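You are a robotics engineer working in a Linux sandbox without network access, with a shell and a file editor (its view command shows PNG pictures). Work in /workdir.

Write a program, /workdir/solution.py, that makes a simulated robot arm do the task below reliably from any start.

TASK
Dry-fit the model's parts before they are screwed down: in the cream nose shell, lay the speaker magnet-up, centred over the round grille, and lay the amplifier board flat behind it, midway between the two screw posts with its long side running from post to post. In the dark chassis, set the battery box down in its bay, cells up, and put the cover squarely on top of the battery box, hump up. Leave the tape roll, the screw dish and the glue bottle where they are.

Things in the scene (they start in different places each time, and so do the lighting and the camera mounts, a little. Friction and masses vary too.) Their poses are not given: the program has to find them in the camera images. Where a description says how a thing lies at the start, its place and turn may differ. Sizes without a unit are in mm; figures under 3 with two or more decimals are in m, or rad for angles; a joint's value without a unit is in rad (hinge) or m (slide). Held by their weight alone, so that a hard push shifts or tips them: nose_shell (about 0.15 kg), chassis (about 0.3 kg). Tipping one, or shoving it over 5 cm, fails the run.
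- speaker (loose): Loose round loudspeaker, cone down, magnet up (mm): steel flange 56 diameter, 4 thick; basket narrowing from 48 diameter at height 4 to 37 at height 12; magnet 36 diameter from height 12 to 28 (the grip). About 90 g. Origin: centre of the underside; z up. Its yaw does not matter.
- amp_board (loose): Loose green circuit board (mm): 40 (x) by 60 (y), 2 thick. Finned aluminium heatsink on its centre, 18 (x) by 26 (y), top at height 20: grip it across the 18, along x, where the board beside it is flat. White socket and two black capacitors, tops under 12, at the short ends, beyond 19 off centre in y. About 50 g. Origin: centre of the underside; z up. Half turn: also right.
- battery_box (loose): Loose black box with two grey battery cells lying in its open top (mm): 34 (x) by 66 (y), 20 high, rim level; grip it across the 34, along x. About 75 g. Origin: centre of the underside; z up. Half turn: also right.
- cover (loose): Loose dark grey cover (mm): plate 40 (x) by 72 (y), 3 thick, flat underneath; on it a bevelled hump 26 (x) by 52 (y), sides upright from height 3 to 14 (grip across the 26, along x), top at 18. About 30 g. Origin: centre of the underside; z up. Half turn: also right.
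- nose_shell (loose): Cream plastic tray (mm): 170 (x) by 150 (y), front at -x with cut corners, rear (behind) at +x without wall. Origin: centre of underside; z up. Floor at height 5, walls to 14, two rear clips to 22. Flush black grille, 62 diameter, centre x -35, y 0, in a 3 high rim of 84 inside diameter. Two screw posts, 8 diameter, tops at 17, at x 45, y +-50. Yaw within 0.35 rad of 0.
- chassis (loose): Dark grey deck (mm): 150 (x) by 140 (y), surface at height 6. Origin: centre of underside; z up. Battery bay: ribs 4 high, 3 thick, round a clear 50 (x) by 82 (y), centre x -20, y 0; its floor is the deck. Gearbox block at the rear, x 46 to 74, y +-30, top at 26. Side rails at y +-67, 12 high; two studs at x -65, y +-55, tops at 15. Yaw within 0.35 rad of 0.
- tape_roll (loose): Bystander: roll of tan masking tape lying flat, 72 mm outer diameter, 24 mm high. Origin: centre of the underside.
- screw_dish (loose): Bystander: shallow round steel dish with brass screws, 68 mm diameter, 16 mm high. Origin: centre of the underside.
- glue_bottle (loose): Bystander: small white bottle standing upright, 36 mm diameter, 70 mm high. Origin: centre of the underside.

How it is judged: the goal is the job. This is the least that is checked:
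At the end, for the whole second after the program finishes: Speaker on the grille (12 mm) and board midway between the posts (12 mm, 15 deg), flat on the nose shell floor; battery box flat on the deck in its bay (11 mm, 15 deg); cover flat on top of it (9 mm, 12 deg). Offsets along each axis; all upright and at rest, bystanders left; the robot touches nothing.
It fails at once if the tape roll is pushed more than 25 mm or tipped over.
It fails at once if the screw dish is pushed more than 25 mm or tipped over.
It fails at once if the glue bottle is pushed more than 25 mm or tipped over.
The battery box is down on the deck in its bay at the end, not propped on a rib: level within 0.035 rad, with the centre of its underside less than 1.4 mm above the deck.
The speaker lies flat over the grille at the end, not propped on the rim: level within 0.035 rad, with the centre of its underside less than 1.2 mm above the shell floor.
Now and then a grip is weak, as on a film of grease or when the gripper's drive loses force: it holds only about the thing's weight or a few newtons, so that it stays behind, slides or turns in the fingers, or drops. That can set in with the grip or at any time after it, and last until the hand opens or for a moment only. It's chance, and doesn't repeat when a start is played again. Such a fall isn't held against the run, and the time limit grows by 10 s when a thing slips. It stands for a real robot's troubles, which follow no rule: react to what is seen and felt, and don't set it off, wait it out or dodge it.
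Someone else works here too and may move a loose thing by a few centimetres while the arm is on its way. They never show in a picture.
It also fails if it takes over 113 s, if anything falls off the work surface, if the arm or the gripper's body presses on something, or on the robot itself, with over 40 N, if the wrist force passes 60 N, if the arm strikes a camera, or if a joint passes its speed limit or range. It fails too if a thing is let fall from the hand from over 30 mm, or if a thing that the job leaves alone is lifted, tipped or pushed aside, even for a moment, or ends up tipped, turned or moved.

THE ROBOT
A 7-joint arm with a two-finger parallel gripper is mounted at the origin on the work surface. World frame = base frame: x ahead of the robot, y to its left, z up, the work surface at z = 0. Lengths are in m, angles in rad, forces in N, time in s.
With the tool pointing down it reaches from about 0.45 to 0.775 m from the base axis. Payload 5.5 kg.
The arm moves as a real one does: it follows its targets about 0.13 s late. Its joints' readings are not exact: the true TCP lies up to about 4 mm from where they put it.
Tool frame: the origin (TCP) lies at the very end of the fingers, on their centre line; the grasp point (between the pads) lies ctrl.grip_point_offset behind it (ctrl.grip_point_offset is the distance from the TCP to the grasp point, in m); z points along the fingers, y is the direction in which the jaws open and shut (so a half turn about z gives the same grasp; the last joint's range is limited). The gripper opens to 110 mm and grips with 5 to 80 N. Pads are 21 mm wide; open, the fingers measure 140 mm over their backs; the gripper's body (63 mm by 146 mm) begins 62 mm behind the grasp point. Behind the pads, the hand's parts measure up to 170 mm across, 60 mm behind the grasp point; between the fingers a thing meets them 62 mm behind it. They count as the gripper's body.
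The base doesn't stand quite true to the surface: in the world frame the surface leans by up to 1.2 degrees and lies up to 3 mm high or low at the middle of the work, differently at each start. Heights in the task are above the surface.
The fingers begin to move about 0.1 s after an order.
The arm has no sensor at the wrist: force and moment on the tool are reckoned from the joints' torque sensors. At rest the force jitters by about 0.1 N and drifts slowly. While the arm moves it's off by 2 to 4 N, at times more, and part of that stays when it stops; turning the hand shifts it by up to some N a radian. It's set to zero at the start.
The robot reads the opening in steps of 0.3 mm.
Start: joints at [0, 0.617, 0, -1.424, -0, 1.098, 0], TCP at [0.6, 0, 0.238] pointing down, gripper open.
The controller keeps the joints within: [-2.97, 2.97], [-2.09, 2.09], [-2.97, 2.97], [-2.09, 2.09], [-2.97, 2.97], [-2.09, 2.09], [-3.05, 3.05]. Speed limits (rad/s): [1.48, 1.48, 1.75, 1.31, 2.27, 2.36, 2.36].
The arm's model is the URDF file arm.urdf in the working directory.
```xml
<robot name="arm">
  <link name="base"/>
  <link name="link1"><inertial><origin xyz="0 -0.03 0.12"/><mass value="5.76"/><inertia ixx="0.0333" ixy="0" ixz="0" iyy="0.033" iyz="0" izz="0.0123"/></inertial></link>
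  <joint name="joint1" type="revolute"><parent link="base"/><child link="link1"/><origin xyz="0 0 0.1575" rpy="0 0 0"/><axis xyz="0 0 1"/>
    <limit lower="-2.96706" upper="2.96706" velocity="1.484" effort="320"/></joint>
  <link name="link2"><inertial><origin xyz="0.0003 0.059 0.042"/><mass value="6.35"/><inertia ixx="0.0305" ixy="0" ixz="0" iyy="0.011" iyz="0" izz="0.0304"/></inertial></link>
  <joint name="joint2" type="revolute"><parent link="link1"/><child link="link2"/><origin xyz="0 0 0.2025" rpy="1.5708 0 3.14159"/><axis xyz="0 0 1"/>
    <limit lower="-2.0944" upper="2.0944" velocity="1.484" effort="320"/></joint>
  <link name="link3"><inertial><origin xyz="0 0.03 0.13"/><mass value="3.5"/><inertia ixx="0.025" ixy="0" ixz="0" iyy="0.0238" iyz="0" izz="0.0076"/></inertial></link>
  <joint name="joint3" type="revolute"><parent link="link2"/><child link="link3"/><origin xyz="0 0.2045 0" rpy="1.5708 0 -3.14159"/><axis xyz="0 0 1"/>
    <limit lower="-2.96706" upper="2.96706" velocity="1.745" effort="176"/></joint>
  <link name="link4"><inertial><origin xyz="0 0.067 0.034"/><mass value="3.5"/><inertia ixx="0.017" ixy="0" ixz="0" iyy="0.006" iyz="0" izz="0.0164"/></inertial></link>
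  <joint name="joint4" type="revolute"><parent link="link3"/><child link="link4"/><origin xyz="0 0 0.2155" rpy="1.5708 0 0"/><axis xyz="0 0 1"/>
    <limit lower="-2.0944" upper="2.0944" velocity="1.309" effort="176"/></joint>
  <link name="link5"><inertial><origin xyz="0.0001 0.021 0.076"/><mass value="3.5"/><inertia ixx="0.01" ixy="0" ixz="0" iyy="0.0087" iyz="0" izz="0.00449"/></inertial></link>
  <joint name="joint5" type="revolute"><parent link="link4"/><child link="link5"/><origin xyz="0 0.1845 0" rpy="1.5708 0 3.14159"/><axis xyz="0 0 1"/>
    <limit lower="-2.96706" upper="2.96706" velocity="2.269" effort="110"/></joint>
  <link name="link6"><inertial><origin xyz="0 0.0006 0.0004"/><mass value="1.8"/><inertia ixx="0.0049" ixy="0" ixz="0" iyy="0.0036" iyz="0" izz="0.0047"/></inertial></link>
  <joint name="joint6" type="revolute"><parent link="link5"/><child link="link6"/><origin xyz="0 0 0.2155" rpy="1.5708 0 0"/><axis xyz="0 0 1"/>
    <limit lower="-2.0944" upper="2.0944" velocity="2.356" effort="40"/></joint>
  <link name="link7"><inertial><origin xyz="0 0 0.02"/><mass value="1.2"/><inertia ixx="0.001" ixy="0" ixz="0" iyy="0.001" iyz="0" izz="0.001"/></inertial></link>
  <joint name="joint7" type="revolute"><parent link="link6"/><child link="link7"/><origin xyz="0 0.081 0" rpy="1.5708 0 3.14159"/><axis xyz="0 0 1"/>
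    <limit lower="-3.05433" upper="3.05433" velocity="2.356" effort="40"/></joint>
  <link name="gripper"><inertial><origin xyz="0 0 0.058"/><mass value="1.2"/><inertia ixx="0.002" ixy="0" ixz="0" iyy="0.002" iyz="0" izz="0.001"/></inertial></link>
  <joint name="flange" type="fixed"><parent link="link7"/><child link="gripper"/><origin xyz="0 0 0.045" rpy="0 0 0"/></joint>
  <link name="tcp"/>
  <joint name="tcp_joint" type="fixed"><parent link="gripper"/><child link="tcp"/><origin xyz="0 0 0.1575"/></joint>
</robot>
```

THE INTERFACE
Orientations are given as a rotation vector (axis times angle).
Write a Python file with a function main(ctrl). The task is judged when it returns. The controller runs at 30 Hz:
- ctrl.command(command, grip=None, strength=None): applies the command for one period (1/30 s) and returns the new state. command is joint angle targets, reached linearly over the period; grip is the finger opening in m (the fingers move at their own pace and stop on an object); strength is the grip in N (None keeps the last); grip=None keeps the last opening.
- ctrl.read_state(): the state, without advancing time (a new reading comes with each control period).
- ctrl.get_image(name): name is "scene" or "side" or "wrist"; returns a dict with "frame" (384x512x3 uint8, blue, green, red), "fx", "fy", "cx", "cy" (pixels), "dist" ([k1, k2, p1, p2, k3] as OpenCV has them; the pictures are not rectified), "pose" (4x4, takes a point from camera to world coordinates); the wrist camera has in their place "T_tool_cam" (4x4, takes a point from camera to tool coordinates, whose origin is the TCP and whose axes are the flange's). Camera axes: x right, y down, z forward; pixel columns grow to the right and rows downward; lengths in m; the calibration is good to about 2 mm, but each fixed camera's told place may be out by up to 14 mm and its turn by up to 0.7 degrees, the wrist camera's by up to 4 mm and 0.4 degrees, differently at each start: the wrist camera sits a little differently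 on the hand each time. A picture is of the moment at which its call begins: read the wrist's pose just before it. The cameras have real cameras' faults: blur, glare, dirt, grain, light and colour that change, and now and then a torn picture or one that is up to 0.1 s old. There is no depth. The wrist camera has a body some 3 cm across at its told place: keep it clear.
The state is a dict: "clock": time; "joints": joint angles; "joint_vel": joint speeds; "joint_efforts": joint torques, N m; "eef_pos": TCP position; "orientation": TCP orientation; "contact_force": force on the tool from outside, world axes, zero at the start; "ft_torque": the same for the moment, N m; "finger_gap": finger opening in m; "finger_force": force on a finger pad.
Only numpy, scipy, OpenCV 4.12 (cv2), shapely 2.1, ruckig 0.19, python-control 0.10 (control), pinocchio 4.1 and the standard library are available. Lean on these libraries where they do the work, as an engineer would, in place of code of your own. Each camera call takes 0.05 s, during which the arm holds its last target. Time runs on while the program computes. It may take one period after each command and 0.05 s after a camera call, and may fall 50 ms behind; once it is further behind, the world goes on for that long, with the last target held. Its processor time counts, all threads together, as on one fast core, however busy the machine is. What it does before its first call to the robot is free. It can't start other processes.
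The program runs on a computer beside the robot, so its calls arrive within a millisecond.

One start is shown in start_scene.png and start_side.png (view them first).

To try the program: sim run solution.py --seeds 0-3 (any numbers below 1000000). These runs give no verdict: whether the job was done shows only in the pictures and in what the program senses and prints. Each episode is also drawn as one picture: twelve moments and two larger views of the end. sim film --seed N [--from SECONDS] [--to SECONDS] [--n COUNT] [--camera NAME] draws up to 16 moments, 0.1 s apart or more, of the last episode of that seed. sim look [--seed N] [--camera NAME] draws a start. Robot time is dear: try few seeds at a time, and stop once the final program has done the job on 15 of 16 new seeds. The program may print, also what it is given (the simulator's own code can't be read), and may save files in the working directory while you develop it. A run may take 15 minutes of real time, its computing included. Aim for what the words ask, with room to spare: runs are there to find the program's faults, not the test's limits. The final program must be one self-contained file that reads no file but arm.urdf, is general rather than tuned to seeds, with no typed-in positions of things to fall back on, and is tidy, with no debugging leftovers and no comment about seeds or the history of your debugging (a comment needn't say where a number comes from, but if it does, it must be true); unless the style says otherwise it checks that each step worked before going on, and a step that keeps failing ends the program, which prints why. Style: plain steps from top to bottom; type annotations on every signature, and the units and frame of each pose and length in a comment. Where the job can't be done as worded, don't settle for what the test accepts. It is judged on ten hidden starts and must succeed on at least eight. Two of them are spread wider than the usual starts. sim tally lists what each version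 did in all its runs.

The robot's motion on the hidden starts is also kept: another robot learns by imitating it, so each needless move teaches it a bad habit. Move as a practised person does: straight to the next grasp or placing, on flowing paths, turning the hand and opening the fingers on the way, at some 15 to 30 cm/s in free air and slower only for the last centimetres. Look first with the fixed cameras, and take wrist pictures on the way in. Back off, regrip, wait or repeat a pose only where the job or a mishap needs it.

```bash
cd /workdir; ls -la; sim --help; nproc; python3 -V
```

View /workdir/start_scene.png

View /workdir/start_side.png

```text
total 516
drwxr-xr-x  3 agent agent   4096 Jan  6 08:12 .
drwxr-xr-x 23 root  root    4096 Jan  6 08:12 ..
-rw-r--r--  1 agent agent   3287 Jan  1  1970 arm.urdf
drwxr-xr-x  2 agent agent   4096 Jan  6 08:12 pics
-rw-r--r--  1 agent agent 282515 Jan  1  1970 start_scene.png
-rw-r--r--  1 agent agent 226886 Jan  1  1970 start_side.png
usage: sim [-h] {run,look,film,tally} ...

positional arguments:
  {run,look,film,tally}

options:
  -h, --help            show this help message and exit
4
Python 3.13.15
```

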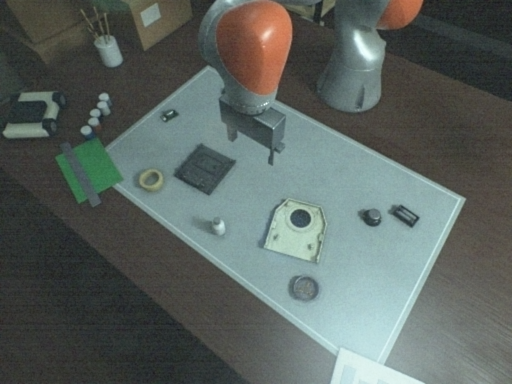

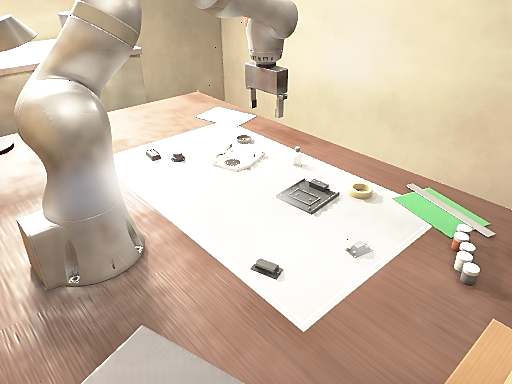

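```bash
cd /workdir; for c in run look film tally; do sim $c --help; done; ls pics; cat arm.urdf | head -5; sim look --seed 1; sim look --seed 1 --camera wrist; ls pics; python3 -c "import matplotlib" ; pip list 2>/dev/null
```

```text
usage: sim run [-h] [--seeds SEEDS] [--film] program

positional arguments:
  program

options:
  -h, --help     show this help message and exit
  --seeds SEEDS
  --film
usage: sim look [-h] [--seed SEED] [--camera CAMERA]

options:
  -h, --help       show this help message and exit
  --seed SEED
  --camera CAMERA
usage: sim film [-h] [--seed SEED] [--from START] [--to STOP] [--n N]
                [--camera CAMERA]

options:
  -h, --help       show this help message and exit
  --seed SEED
  --from START
  --to STOP
  --n N
  --camera CAMERA
usage: sim tally [-h] [program]

positional arguments:
  program

options:
  -h, --help  show this help message and exit
<robot name="arm">
  <link name="base"/>
  <link name="link1"><inertial><origin xyz="0 -0.03 0.12"/><mass value="5.76"/><inertia ixx="0.0333" ixy="0" ixz="0" iyy="0.033" iyz="0" izz="0.0123"/></inertial></link>
  <joint name="joint1" type="revolute"><parent link="base"/><child link="link1"/><origin xyz="0 0 0.1575" rpy="0 0 0"/><axis xyz="0 0 1"/>
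    <limit lower="-2.96706" upper="2.96706" velocity="1.484" effort="320"/></joint>
picture: /workdir/pics/look_1.png
picture: /workdir/pics/look_2.png
look_1.png
look_2.png
```

View /workdir/pics/look_1.png

View /workdir/pics/look_2.png

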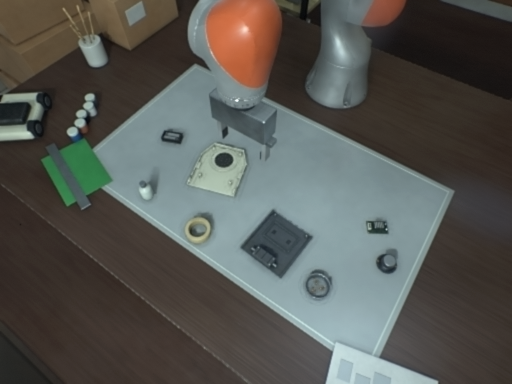

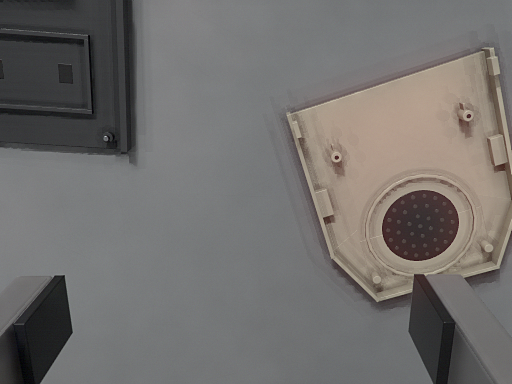

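```bash
cd /workdir; mkdir -p dev data; cat > dev/snap.py <<'E'
import pickle, time, os, numpy as np
def main(ctrl):
    s=ctrl.read_state()
    d={'state':s,'off':ctrl.grip_point_offset}
    for n in ('scene','side','wrist'):
        d[n]=[ctrl.get_image(n) for _ in range(3)]
    np.set_printoptions(precision=4,suppress=True)
    k=str(time.time_ns())
    pickle.dump(d,open(f'/workdir/data/snap_{k}.pkl','wb'))
    print(k,s,ctrl.grip_point_offset,ctrl.read_state()['clock'],[a for a in dir(ctrl) if a[0]!='_'])
    for n in ('scene','side','wrist'):
        print(n,{k:v for k,v in d[n][0].items() if k!='frame'})
E
time sim run dev/snap.py --seeds 0-3; ls data pics
```

```text
seed 0: ran (1.75 s)
  peaks (forces smoothed over 0.04 s; joint_speed as a share of its limit): {'wrist_N': 0.04, 'joint_speed': 0.0}
  printed:
    1799223267057436348 {'clock': 0.0, 'joints': array([-0.    ,  0.6173,  0.    , -1.4244, -0.    ,  1.0983,  0.    ]), 'joint_vel': array([-0.0011, -0.0004, -0.0008,  0.0002,  0.0005,  0.0018,  0.0002]), 'joint_efforts': array([ -0.7063, -60.2558,  -0.7307,  24.6637,  -0.6705,   0.0116,
             0.0375]), 'eef_pos': array([0.6   , 0.    , 0.2375]), 'orientation': array([0.  , 3.14, 0.  ]), 'contact_force': array([0., 0., 0.]), 'ft_torque': array([-0.0017, -0.0011, -0.0025]), 'finger_force': 0.0, 'finger_gap': 0.110514} 0.0125 0.45 ['Unreachable', 'command', 'get_image', 'grip_point_offset', 'read_state']
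    scene {'fx': 341.26933333333335, 'fy': 341.26933333333335, 'cx': 255.5, 'cy': 191.5, 'dist': array([-0.05,  0.06,  0.  ,  0.  ,  0.  ]), 'pose': array([[-0.609 ,  0.6736, -0.4188,  1.0151],
           [ 0.7928,  0.532 , -0.2973,  0.3339],
           [ 0.0225, -0.5131, -0.858 ,  0.9377],
           [ 0.    ,  0.    ,  0.    ,  1.    ]])}
    side {'fx': 393.6, 'fy': 393.6, 'cx': 255.58, 'cy': 167.1, 'dist': array([ 0.16, -0.22,  0.  ,  0.  ,  0.  ]), 'pose': array([[ 0.7413, -0.2982,  0.6013, -0.2202],
           [-0.6711, -0.3218,  0.6679, -0.8977],
           [-0.0057, -0.8986, -0.4387,  0.623 ],
           [ 0.    ,  0.    ,  0.    ,  1.    ]])}
    wrist {'fx': 483.6, 'fy': 483.6, 'cx': 265.65999999999997, 'cy': 191.1, 'dist': array([0.0327, 0.    , 0.    , 0.    , 0.    ]), 'T_tool_cam': array([[-0.001 ,  0.9476,  0.3193, -0.0828],
           [-1.    , -0.0008, -0.001 , -0.004 ],
           [-0.0007, -0.3193,  0.9476, -0.1382],
           [ 0.    ,  0.    ,  0.    ,  1.    ]])}
seed 1: ran (1.75 s)
  peaks (forces smoothed over 0.04 s; joint_speed as a share of its limit): {'wrist_N': 0.03, 'joint_speed': 0.0}
  printed:
    1799223266661026202 {'clock': 0.0, 'joints': array([ 0.    ,  0.6173,  0.    , -1.4244,  0.    ,  1.0983, -0.    ]), 'joint_vel': array([-0.0009, -0.0002,  0.0013,  0.0007,  0.0006,  0.0004,  0.0007]), 'joint_efforts': array([  0.0339, -59.6622,  -0.3422,  24.9711,  -0.6026,  -0.0281,
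             0.0369]), 'eef_pos': array([0.6   , 0.    , 0.2375]), 'orientation': array([-0.  ,  3.14,  0.  ]), 'contact_force': array([0., 0., 0.]), 'ft_torque': array([ 0.0025, -0.0056,  0.0017]), 'finger_force': 0.0, 'finger_gap': 0.110514} 0.0125 0.45 ['Unreachable', 'command', 'get_image', 'grip_point_offset', 'read_state']
    scene {'fx': 341.26933333333335, 'fy': 341.26933333333335, 'cx': 255.5, 'cy': 191.5, 'dist': array([-0.05,  0.06,  0.  ,  0.  ,  0.  ]), 'pose': array([[-0.5719,  0.6909, -0.4423,  1.0356],
           [ 0.8202,  0.492 , -0.2919,  0.3262],
           [ 0.016 , -0.5296, -0.8481,  0.8778],
           [ 0.    ,  0.    ,  0.    ,  1.    ]])}
    side {'fx': 393.6, 'fy': 393.6, 'cx': 255.58, 'cy': 167.1, 'dist': array([ 0.16, -0.22,  0.  ,  0.  ,  0.  ]), 'pose': array([[ 0.7273, -0.3446,  0.5936, -0.2098],
           [-0.6854, -0.3185,  0.6549, -0.8765],
           [-0.0366, -0.8831, -0.4678,  0.6597],
           [ 0.    ,  0.    ,  0.    ,  1.    ]])}
    wrist {'fx': 483.6, 'fy': 483.6, 'cx': 265.65999999999997, 'cy': 191.1, 'dist': array([0.0327, 0.    , 0.    , 0.    , 0.    ]), 'T_tool_cam': array([[-0.001 ,  0.9476,  0.3193, -0.0828],
           [-1.    , -0.0008, -0.001 , -0.004 ],
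           [-0.0007, -0.3193,  0.9476, -0.1382],
           [ 0.    ,  0.    ,  0.    ,  1.    ]])}
seed 2: ran (1.75 s)
  peaks (forces smoothed over 0.04 s; joint_speed as a share of its limit): {'wrist_N': 0.02, 'joint_speed': 0.0}
  printed:
    1799223266935172665 {'clock': 0.0, 'joints': array([ 0.    ,  0.6173,  0.    , -1.4244, -0.    ,  1.0983,  0.    ]), 'joint_vel': array([ 0.0008,  0.0005,  0.0005, -0.0008,  0.0007,  0.0003,  0.0002]), 'joint_efforts': array([ -0.8713, -60.382 ,  -0.8548,  24.5999,  -0.6666,   0.0277,
            -0.0066]), 'eef_pos': array([0.6   , 0.    , 0.2375]), 'orientation': array([-0.  ,  3.14, -0.  ]), 'contact_force': array([0., 0., 0.]), 'ft_torque': array([ 0.0006,  0.0032, -0.0018]), 'finger_force': 0.0, 'finger_gap': 0.110514} 0.0125 0.45 ['Unreachable', 'command', 'get_image', 'grip_point_offset', 'read_state']
    scene {'fx': 341.26933333333335, 'fy': 341.26933333333335, 'cx': 255.5, 'cy': 191.5, 'dist': array([-0.05,  0.06,  0.  ,  0.  ,  0.  ]), 'pose': array([[-0.6066,  0.6786, -0.4141,  1.0283],
           [ 0.795 ,  0.5191, -0.3137,  0.3442],
           [ 0.0021, -0.5196, -0.8544,  0.915 ],
           [ 0.    ,  0.    ,  0.    ,  1.    ]])}
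    side {'fx': 393.6, 'fy': 393.6, 'cx': 255.58, 'cy': 167.1, 'dist': array([ 0.16, -0.22,  0.  ,  0.  ,  0.  ]), 'pose': array([[ 0.7283, -0.3047,  0.6138, -0.2245],
           [-0.6853, -0.329 ,  0.6497, -0.8775],
           [ 0.004 , -0.8938, -0.4484,  0.6529],
           [ 0.    ,  0.    ,  0.    ,  1.    ]])}
    wrist {'fx': 483.6, 'fy': 483.6, 'cx': 265.65999999999997, 'cy': 191.1, 'dist': array([0.0327, 0.    , 0.    , 0.    , 0.    ]), 'T_tool_cam': array([[-0.001 ,  0.9476,  0.3193, -0.0828],
           [-1.    , -0.0008, -0.001 , -0.004 ],
           [-0.0007, -0.3193,  0.9476, -0.1382],
           [ 0.    ,  0.    ,  0.    ,  1.    ]])}
seed 3: ran (1.75 s)
  peaks (forces smoothed over 0.04 s; joint_speed as a share of its limit): {'wrist_N': 0.02, 'joint_speed': 0.0}
  printed:
    1799223267179374961 {'clock': 0.0, 'joints': array([ 0.    ,  0.6173, -0.    , -1.4244,  0.    ,  1.0983,  0.    ]), 'joint_vel': array([-0.    ,  0.0004,  0.    , -0.0007, -0.0002, -0.0001,  0.    ]), 'joint_efforts': array([ -0.3389, -60.9113,  -0.6049,  24.2966,  -0.6373,   0.1068,
             0.0454]), 'eef_pos': array([0.6   , 0.    , 0.2375]), 'orientation': array([0.  , 3.14, 0.  ]), 'contact_force': array([0., 0., 0.]), 'ft_torque': array([-0.0016, -0.0023, -0.0035]), 'finger_force': 0.0, 'finger_gap': 0.110514} 0.0125 0.45 ['Unreachable', 'command', 'get_image', 'grip_point_offset', 'read_state']
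    scene {'fx': 341.26933333333335, 'fy': 341.26933333333335, 'cx': 255.5, 'cy': 191.5, 'dist': array([-0.05,  0.06,  0.  ,  0.  ,  0.  ]), 'pose': array([[-0.5992,  0.6938, -0.3995,  1.0151],
           [ 0.8005,  0.5098, -0.3152,  0.338 ],
           [-0.015 , -0.5086, -0.8609,  0.9195],
           [ 0.    ,  0.    ,  0.    ,  1.    ]])}
    side {'fx': 393.6, 'fy': 393.6, 'cx': 255.58, 'cy': 167.1, 'dist': array([ 0.16, -0.22,  0.  ,  0.  ,  0.  ]), 'pose': array([[ 0.7264, -0.276 ,  0.6294, -0.2534],
           [-0.6867, -0.3293,  0.6481, -0.8628],
           [ 0.0284, -0.903 , -0.4287,  0.6106],
           [ 0.    ,  0.    ,  0.    ,  1.    ]])}
    wrist {'fx': 483.6, 'fy': 483.6, 'cx': 265.65999999999997, 'cy': 191.1, 'dist': array([0.0327, 0.    , 0.    , 0.    , 0.    ]), 'T_tool_cam': array([[-0.001 ,  0.9476,  0.3193, -0.0828],
           [-1.    , -0.0008, -0.001 , -0.004 ],
           [-0.0007, -0.3193,  0.9476, -0.1382],
           [ 0.    ,  0.    ,  0.    ,  1.    ]])}
4 run
data:
snap_1799223266661026202.pkl
snap_1799223266935172665.pkl
snap_1799223267057436348.pkl
snap_1799223267179374961.pkl

pics:
look_1.png
look_2.png

real	0m5.363s
user	0m0.032s
sys	0m0.000s
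```

```bash
cd /workdir; sed -i 's/range(3)/range(2)/; /for n in (.scene.,.side.,.wrist.):$/{x;s/^/x/;/xx/{x;Q};x}' dev/snap.py; sed -i 's/print(k,s.*/print(k)/' dev/snap.py; cat dev/snap.py
mv data/snap_1799223267057436348.pkl data/s0.pkl; mv data/snap_1799223266661026202.pkl data/s1.pkl; mv data/snap_1799223266935172665.pkl data/s2.pkl; mv data/snap_1799223267179374961.pkl data/s3.pkl
cat > dev/ren.py <<'E'
import sys,re,os,glob
seed=None
for l in sys.stdin:
    print(l,end='')
    m=re.match(r'seed (\d+):',l)
    if m: seed=m.group(1)
    m=re.match(r'\s+(\d{19})\s*$',l)
    if m:
        for f in glob.glob(f'/workdir/data/*_{m.group(1)}.pkl'):
            os.rename(f,'/workdir/data/'+os.path.basename(f)[0]+seed+'.pkl')
E
sim run dev/snap.py --seeds 4-19 | python3 dev/ren.py >/dev/null; ls data
cat > dev/mont.py <<'E'
import pickle,cv2,numpy as np
for cam in ('scene','side','wrist'):
  for b in (0,1):
    ims=[pickle.load(open(f'data/s{i}.pkl','rb'))[cam][0]['frame'] for i in range(b*9,b*9+9)]
    cv2.imwrite(f'pics/m_{cam}{b}.png',np.vstack([np.hstack(ims[i:i+3]) for i in (0,3,6)]))
E
python3 dev/mont.py
```

View /workdir/pics/m_scene0.png

View /workdir/pics/m_side0.png

View /workdir/pics/m_wrist0.png

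```text
import pickle, time, os, numpy as np
def main(ctrl):
    s=ctrl.read_state()
    d={'state':s,'off':ctrl.grip_point_offset}
    for n in ('scene','side','wrist'):
        d[n]=[ctrl.get_image(n) for _ in range(2)]
    np.set_printoptions(precision=4,suppress=True)
    k=str(time.time_ns())
    pickle.dump(d,open(f'/workdir/data/snap_{k}.pkl','wb'))
    print(k)
s0.pkl
s1.pkl
s10.pkl
s11.pkl
s12.pkl
s13.pkl
s14.pkl
s15.pkl
s16.pkl
s17.pkl
s18.pkl
s19.pkl
s2.pkl
s3.pkl
s4.pkl
s5.pkl
s6.pkl
s7.pkl
s8.pkl
s9.pkl
```

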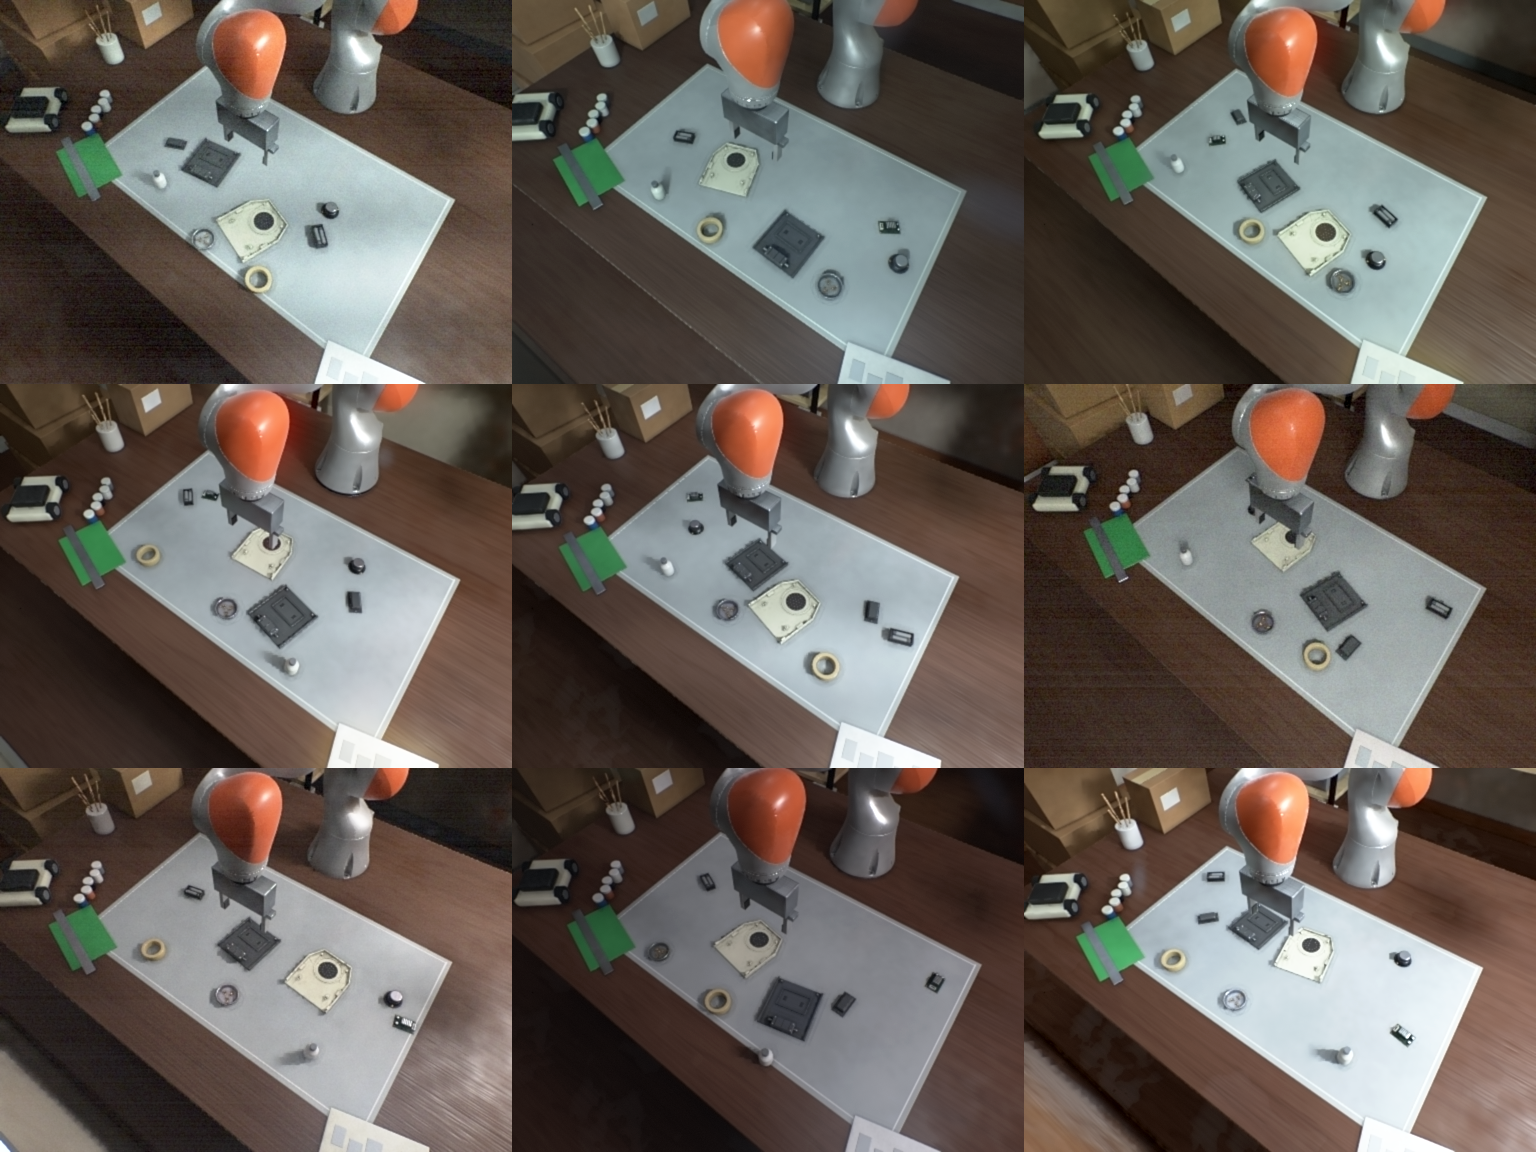

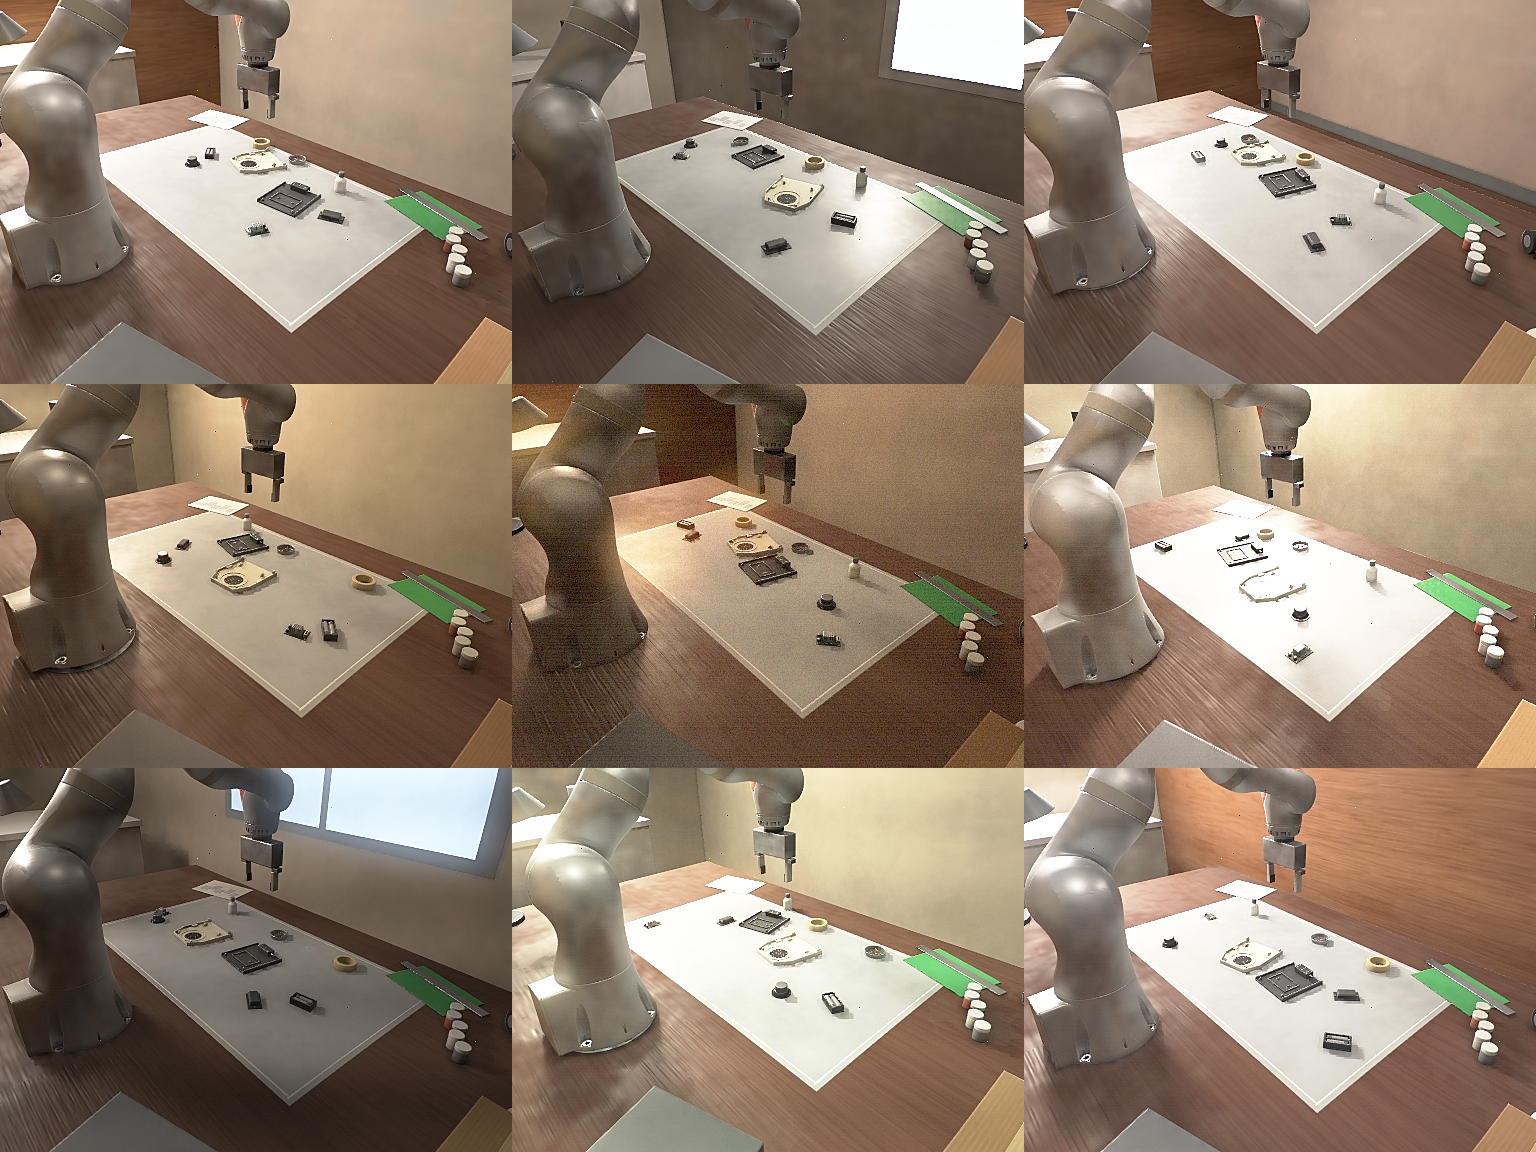

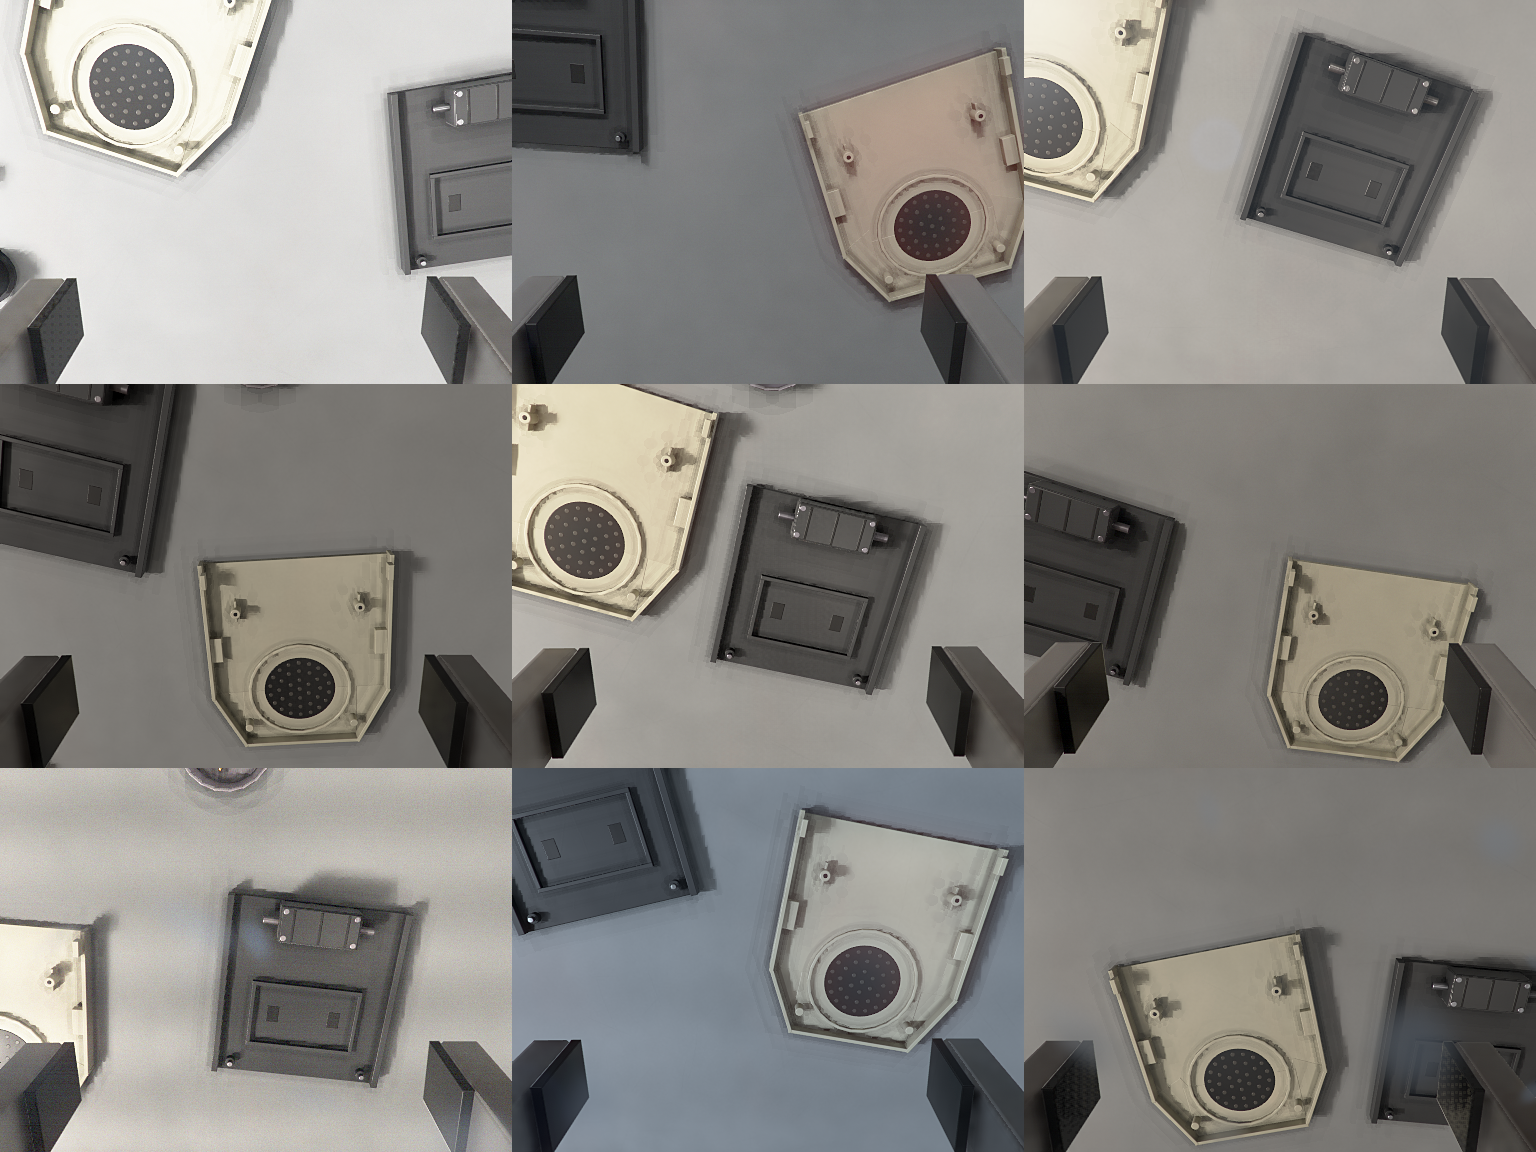

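```bash
cd /workdir; cat > dev/rect.py <<'E'
import pickle,cv2,numpy as np,sys
def proj(im,T,P):
    c=(P-T[:3,3])@T[:3,:3]; x=c[...,:2]/c[...,2:]; r=(x**2).sum(-1,keepdims=True); k=im['dist']
    x=x*(1+k[0]*r+k[1]*r*r); return x*[im['fx'],im['fy']]+[im['cx'],im['cy']]
def rect(im,res=.0015):
    X,Y=np.meshgrid(np.arange(.95,.15,-res),np.arange(.65,-.65,-res),indexing='ij')
    uv=proj(im,im['pose'],np.stack([X,Y,X*0+.008],-1)).astype('f4')
    o=cv2.remap(im['frame'],uv,None,cv2.INTER_CUBIC)
    c=(int(.65/res),int(.95/res))
    for r in (.45,.775): cv2.circle(o,c,int(r/res),(0,0,255))
    return o
if __name__=='__main__':
  rows=[]
  for i in map(int,sys.argv[1:]):
    d=pickle.load(open(f'data/s{i}.pkl','rb'))
    rows.append(np.hstack([rect(d[c][0]) for c in ('scene','side')]))
  cv2.imwrite('pics/r.png',np.vstack(rows))
E
python3 dev/rect.py 0 5 7
```

View /workdir/pics/r.png

View /workdir/pics/m_scene1.png

View /workdir/pics/m_side1.png

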